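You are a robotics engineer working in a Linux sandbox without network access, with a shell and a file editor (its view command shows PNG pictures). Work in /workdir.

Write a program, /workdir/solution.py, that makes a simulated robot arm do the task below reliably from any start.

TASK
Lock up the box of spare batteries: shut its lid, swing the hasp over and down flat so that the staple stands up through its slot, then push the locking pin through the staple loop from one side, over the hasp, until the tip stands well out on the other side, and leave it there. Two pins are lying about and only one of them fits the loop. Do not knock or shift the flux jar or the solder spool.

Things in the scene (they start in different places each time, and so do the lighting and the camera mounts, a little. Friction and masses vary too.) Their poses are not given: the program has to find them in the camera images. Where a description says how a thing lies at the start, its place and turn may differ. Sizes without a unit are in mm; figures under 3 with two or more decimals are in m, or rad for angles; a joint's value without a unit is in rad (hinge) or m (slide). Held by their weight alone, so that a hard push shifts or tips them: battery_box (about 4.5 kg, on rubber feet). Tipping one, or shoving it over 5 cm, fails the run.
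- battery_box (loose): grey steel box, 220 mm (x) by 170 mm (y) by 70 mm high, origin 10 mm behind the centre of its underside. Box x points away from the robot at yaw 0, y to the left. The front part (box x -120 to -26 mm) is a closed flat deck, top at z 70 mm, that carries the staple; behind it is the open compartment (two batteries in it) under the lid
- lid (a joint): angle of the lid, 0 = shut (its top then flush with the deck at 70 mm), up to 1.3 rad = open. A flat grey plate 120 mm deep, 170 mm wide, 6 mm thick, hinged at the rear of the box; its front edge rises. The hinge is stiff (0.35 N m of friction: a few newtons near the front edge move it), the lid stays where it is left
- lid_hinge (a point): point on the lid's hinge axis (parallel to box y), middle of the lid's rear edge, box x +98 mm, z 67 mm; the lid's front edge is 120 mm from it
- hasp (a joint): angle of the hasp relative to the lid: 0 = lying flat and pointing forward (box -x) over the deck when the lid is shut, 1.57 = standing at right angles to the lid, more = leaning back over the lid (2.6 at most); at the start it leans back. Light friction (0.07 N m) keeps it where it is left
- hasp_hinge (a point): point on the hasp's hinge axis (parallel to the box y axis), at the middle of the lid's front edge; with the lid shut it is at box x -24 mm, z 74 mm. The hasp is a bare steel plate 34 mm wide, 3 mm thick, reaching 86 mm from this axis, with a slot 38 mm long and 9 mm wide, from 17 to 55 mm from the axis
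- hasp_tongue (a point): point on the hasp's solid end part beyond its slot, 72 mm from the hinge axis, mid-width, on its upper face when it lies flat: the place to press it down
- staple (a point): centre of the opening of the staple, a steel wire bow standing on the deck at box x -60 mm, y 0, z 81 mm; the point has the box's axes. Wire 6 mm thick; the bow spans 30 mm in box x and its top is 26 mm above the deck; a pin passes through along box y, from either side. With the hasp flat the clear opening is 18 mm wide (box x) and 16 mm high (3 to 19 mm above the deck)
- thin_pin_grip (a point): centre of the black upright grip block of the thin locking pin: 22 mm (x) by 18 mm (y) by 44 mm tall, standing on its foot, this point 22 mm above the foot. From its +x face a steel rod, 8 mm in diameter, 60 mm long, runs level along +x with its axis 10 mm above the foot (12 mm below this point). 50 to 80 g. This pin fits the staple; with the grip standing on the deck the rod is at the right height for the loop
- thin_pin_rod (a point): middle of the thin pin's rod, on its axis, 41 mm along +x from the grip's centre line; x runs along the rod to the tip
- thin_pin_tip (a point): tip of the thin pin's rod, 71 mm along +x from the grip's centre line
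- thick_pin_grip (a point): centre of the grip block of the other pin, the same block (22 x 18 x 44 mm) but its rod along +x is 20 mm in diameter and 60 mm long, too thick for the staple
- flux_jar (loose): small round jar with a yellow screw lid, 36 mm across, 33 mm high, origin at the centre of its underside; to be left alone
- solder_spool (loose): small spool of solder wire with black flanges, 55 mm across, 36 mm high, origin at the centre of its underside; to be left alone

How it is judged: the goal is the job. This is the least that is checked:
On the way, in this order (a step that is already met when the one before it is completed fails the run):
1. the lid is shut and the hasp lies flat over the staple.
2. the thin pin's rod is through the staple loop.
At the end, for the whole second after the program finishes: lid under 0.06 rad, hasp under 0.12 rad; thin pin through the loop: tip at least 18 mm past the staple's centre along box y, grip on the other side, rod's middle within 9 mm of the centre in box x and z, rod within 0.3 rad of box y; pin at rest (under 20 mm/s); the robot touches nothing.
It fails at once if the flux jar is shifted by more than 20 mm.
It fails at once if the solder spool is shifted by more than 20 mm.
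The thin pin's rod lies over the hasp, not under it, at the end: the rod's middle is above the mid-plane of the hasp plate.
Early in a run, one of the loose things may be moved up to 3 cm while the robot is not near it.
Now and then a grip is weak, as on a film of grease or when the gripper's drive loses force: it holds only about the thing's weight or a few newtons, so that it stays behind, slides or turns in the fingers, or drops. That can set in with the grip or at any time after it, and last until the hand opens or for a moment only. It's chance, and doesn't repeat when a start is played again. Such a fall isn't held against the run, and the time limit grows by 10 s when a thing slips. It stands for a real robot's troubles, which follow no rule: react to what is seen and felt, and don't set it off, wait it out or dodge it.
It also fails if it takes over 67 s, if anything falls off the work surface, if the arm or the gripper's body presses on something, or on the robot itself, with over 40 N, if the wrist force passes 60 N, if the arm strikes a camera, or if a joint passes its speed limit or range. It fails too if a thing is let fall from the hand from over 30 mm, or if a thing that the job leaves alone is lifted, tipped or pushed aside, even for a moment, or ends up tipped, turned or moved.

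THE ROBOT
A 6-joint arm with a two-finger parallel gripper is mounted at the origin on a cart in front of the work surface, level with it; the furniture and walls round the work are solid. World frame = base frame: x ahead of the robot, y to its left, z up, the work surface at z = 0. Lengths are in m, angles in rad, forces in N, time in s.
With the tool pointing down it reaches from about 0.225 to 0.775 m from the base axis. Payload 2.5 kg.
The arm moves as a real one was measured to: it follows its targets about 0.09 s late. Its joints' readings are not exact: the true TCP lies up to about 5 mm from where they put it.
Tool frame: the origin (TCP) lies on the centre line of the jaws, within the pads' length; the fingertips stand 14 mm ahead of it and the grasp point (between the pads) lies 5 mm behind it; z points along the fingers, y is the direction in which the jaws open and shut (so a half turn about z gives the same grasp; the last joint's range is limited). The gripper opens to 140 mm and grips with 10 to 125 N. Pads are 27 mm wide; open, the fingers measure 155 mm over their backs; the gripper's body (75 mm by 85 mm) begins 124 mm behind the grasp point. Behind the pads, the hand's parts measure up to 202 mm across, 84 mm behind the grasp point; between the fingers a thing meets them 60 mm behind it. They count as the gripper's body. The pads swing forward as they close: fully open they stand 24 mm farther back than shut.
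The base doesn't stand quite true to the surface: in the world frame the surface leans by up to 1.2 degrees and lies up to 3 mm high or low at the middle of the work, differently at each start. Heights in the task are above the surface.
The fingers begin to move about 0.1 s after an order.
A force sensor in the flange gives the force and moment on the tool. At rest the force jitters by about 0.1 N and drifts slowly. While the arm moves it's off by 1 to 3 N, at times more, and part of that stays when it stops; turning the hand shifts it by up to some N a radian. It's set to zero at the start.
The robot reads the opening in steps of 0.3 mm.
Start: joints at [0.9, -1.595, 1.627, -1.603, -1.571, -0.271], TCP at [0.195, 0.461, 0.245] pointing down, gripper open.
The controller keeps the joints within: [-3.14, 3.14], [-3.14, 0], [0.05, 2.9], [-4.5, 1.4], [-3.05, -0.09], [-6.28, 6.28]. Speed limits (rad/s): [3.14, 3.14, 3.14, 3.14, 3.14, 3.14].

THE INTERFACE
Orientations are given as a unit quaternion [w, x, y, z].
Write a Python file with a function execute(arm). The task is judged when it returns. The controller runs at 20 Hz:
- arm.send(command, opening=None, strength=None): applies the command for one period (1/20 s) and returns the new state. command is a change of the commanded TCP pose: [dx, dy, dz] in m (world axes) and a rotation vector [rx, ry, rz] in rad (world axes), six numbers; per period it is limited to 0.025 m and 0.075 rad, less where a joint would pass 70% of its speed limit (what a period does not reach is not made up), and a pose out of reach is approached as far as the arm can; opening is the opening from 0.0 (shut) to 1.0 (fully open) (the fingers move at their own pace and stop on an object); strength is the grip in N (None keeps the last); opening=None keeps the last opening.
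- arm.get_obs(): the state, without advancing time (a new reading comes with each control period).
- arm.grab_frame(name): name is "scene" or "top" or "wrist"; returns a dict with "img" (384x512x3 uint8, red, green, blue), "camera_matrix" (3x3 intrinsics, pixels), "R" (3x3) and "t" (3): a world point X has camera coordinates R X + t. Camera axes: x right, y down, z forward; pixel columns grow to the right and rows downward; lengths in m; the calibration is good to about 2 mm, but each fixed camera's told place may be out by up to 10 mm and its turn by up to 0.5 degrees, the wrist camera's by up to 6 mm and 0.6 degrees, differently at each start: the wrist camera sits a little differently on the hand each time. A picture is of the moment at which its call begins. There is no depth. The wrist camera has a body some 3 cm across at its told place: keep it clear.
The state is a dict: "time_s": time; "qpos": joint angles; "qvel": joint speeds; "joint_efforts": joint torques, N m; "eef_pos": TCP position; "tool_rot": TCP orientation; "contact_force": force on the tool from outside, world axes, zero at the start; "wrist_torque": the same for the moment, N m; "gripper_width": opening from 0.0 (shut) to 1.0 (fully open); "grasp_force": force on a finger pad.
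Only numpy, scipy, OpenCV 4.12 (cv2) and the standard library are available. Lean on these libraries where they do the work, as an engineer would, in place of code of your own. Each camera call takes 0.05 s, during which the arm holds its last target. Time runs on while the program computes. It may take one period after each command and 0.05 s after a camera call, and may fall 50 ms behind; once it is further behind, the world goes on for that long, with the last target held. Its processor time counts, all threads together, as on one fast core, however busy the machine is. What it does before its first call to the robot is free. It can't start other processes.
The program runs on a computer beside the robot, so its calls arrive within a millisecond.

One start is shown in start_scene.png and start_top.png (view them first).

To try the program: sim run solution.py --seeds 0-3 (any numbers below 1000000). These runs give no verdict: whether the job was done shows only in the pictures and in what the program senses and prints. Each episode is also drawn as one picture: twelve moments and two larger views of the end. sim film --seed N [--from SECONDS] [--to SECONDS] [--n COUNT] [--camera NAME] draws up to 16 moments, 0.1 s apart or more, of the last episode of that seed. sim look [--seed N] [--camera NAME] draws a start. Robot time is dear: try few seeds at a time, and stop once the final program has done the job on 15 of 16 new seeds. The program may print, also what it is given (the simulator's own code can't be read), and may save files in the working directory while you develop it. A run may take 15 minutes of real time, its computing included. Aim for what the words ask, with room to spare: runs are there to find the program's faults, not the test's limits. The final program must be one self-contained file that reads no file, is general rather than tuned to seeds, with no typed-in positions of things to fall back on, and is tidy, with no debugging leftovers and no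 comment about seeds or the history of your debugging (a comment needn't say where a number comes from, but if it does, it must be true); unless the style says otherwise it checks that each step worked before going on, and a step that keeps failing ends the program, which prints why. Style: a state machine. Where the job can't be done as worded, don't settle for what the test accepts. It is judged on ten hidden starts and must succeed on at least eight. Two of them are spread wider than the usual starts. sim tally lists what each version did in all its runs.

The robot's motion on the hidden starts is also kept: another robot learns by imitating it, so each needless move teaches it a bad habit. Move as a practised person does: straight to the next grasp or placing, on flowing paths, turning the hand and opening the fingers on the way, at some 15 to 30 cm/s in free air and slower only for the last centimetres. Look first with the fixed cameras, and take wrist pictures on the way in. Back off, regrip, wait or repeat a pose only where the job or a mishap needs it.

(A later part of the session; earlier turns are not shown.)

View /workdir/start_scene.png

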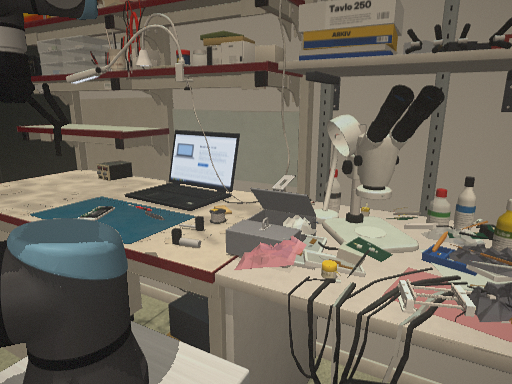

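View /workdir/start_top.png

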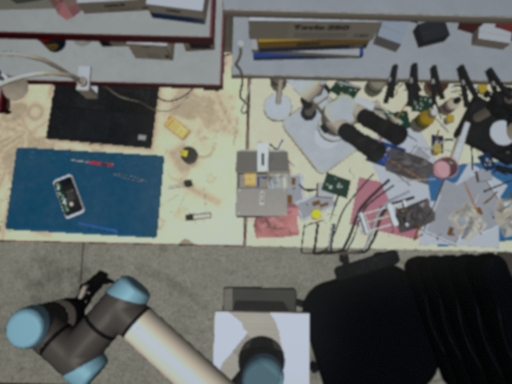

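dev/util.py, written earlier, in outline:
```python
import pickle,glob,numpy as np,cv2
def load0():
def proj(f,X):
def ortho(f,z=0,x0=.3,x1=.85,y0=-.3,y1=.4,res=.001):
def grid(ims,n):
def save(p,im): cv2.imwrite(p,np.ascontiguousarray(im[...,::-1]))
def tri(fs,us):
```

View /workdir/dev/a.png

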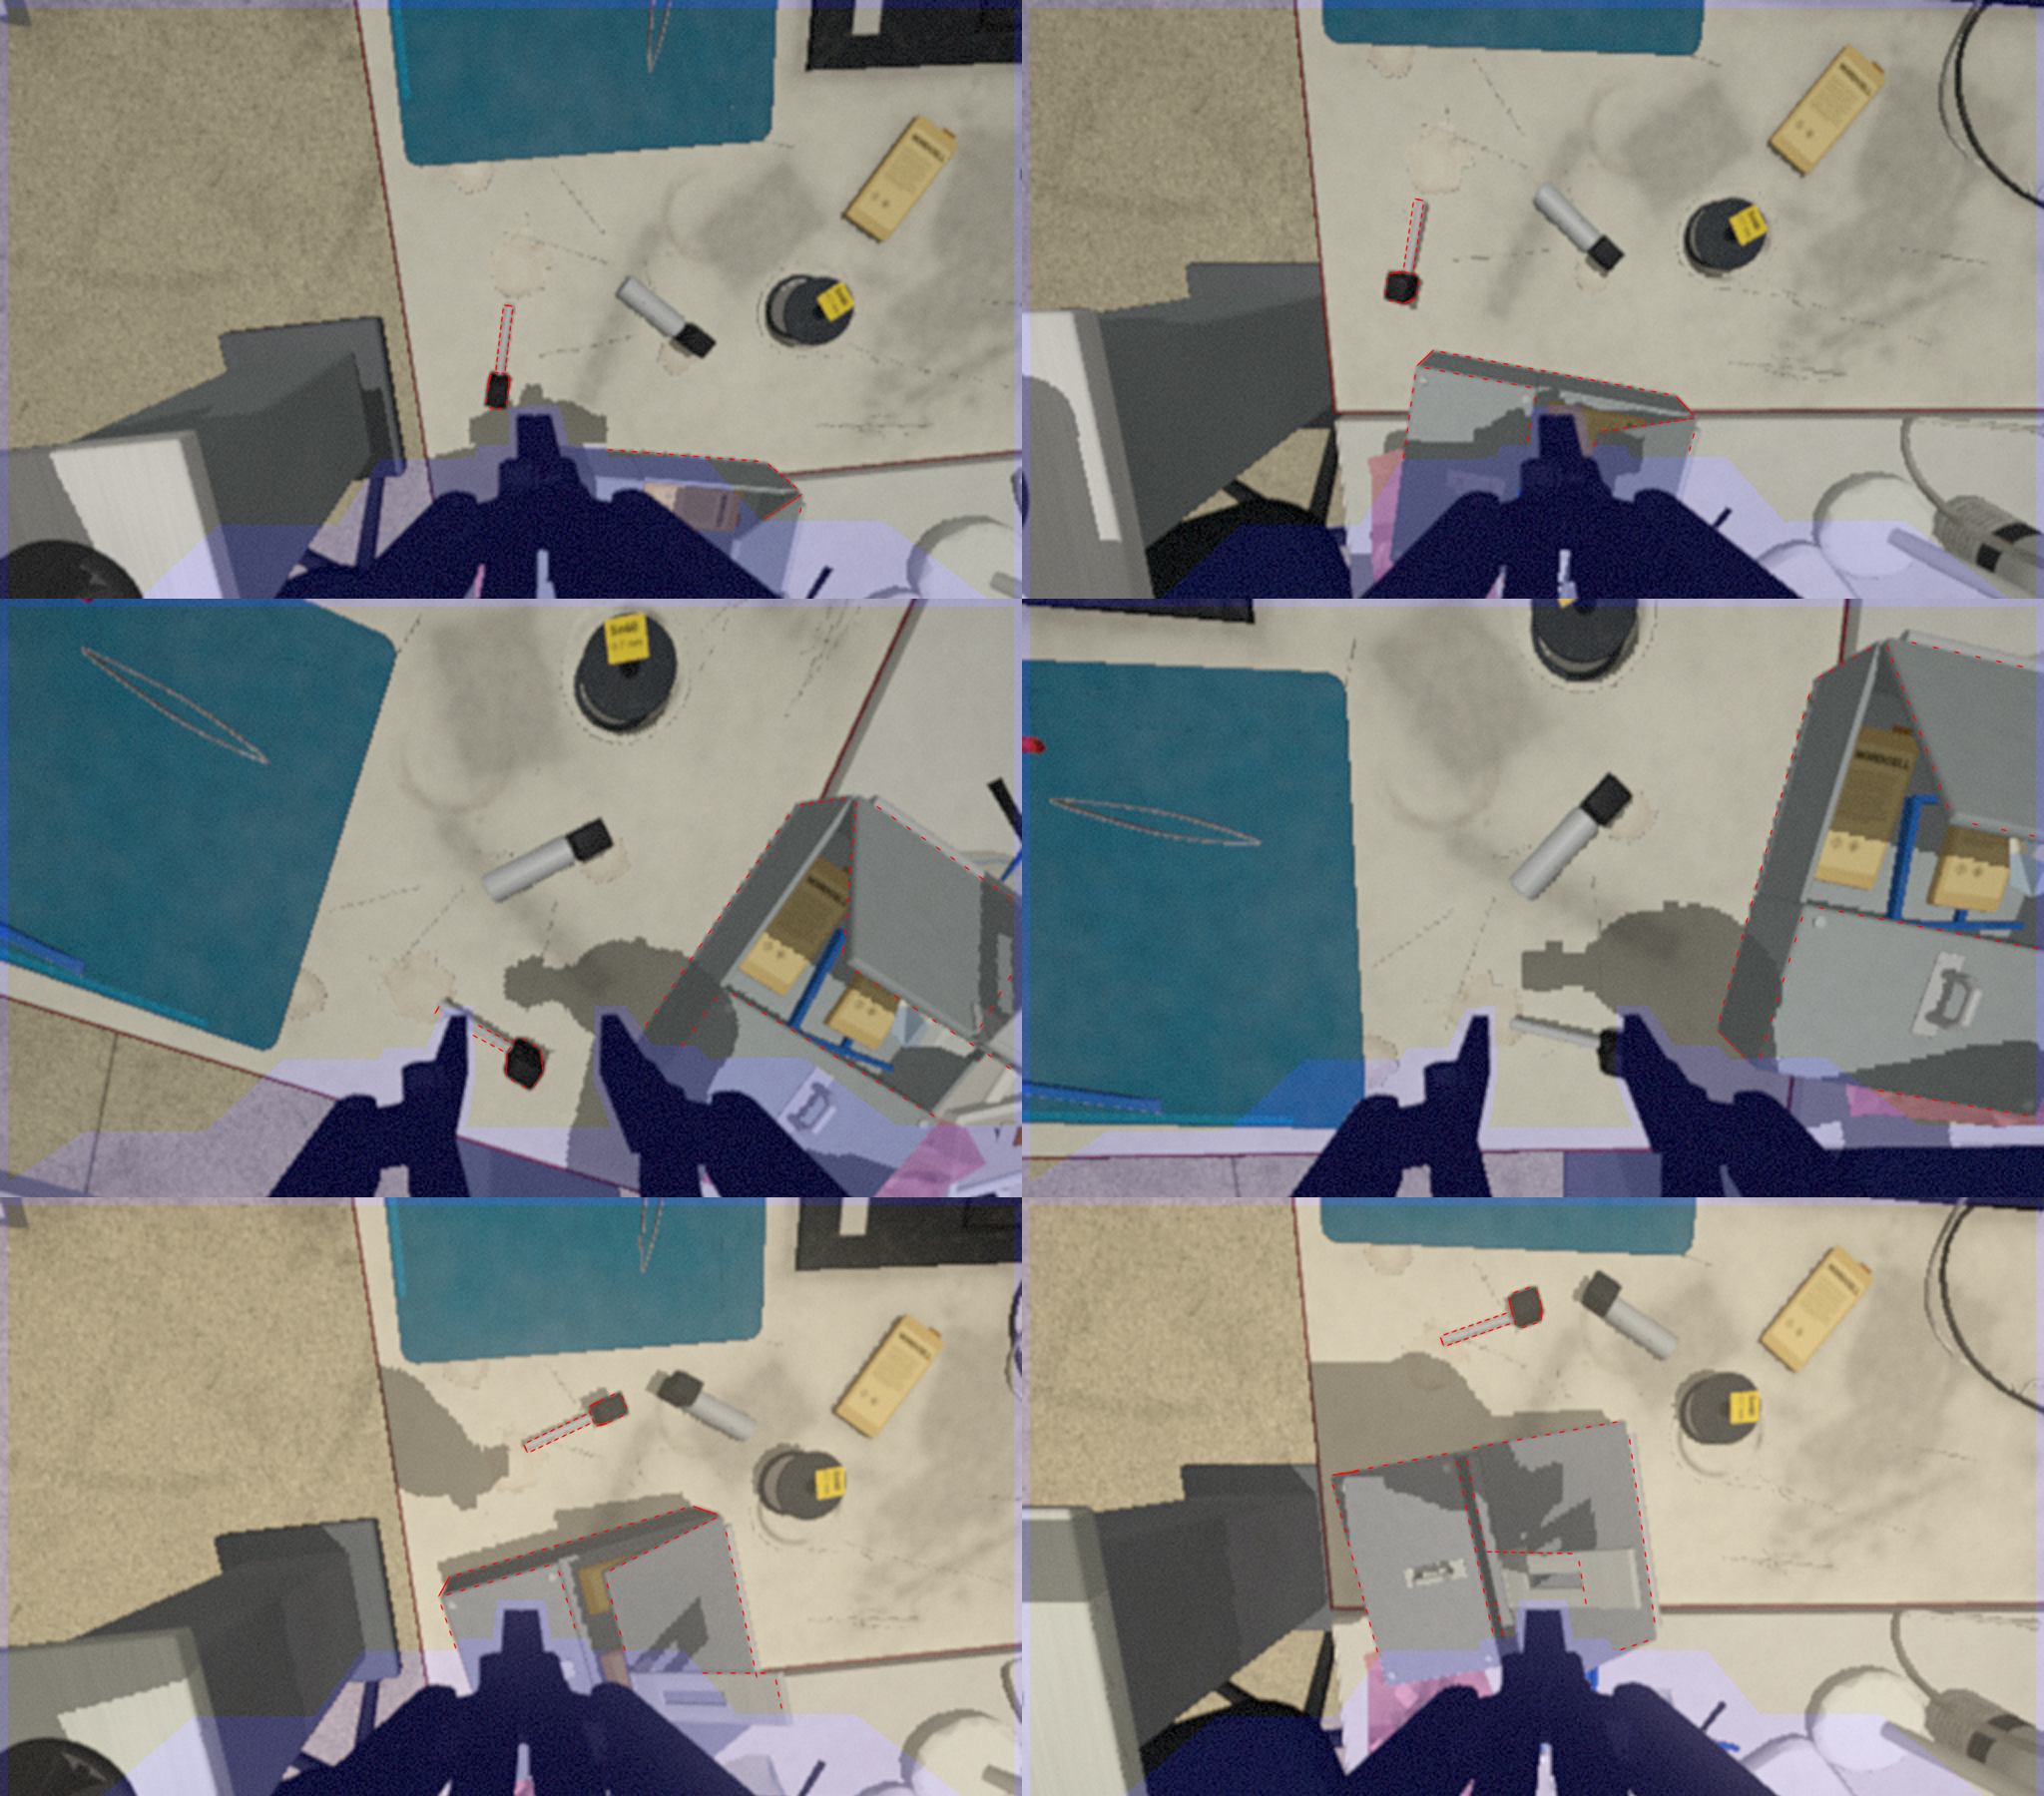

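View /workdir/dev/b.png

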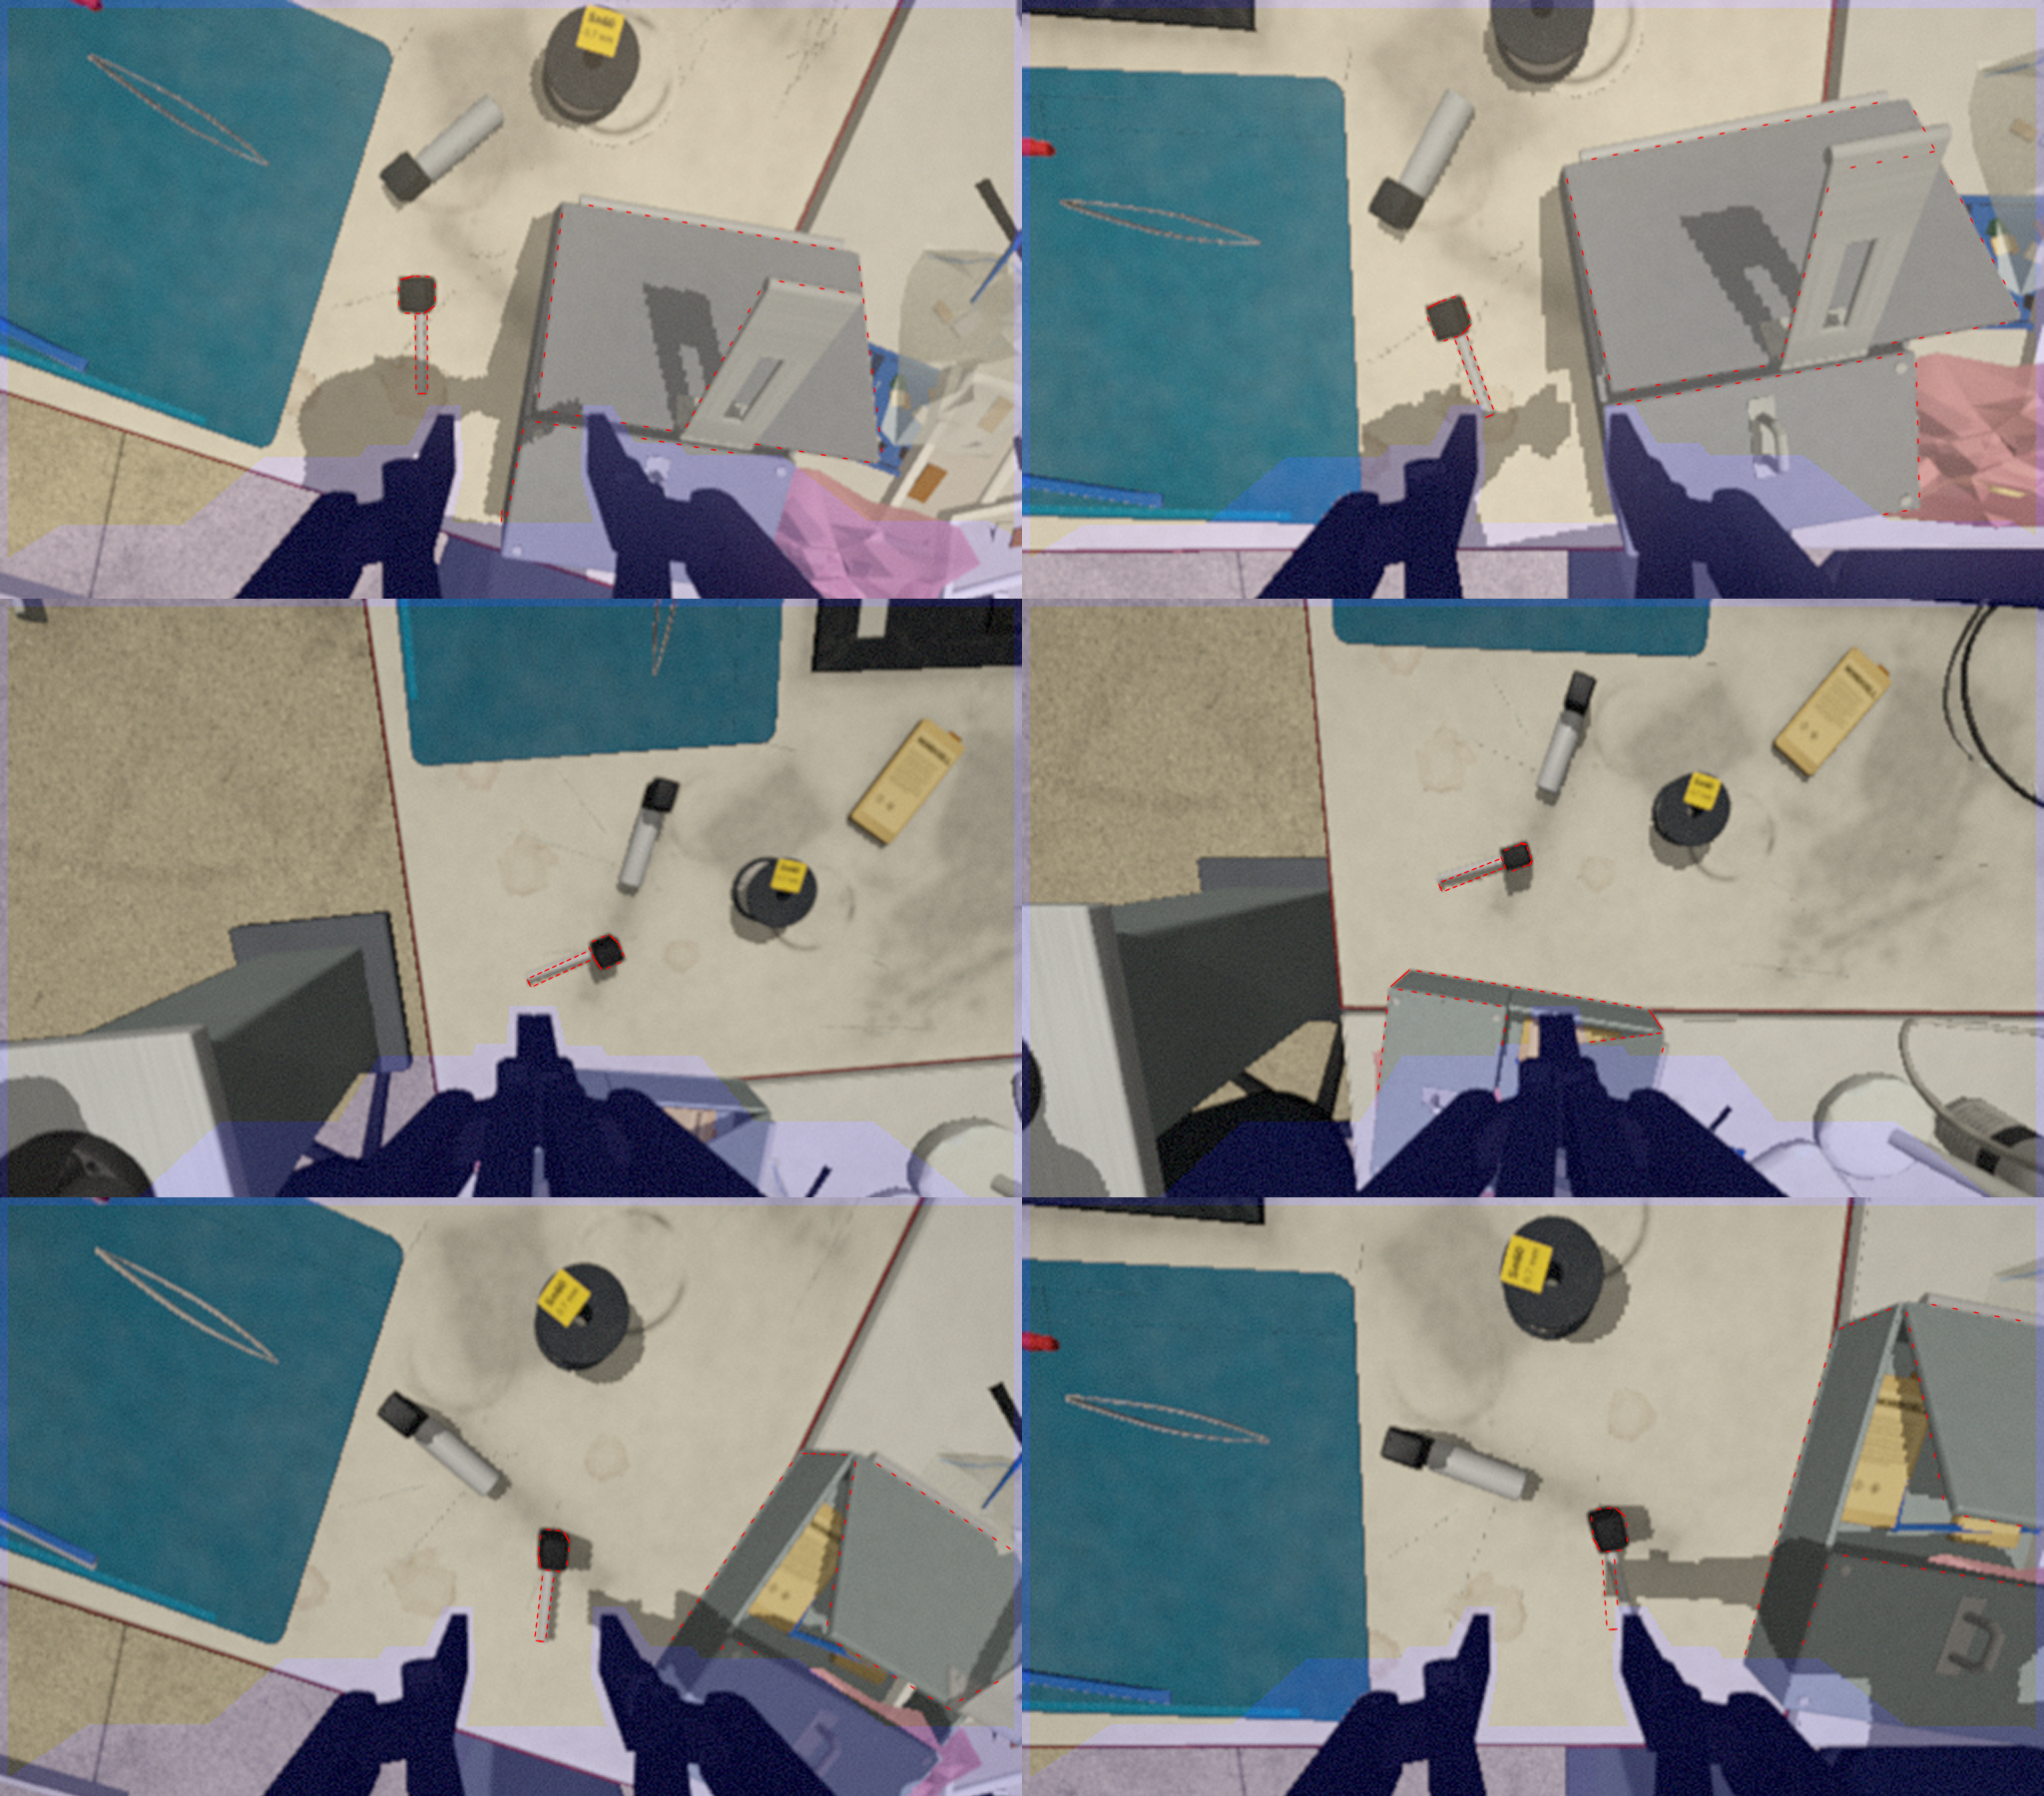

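```bash
cd /workdir/dev; python3 -c "
from util import *
ims=[]
def ch(im):
    l=np.log(cv2.GaussianBlur(im.astype('f4'),(0,0),.8)+20);c=l[...,2]-(l[...,0]+l[...,1])/2
    return np.repeat(np.clip(128+(c-np.median(c))*700,0,255).astype('u1')[...,None],3,2)
for k in ['3747','3927','3537']:
    F,L=pickle.load(open('d1/%s.pkl'%k,'rb'))
    for i in (7,11): im=F[i]['img'][:260,120:];ims+=[im,ch(im)]
for d in load0()[3:11]:
    im=d['wrist']['img'][70:330,120:];ims+=[im,ch(im)]
import util
save('a.png',util.grid(ims,4))
"
```

View /workdir/dev/a.png

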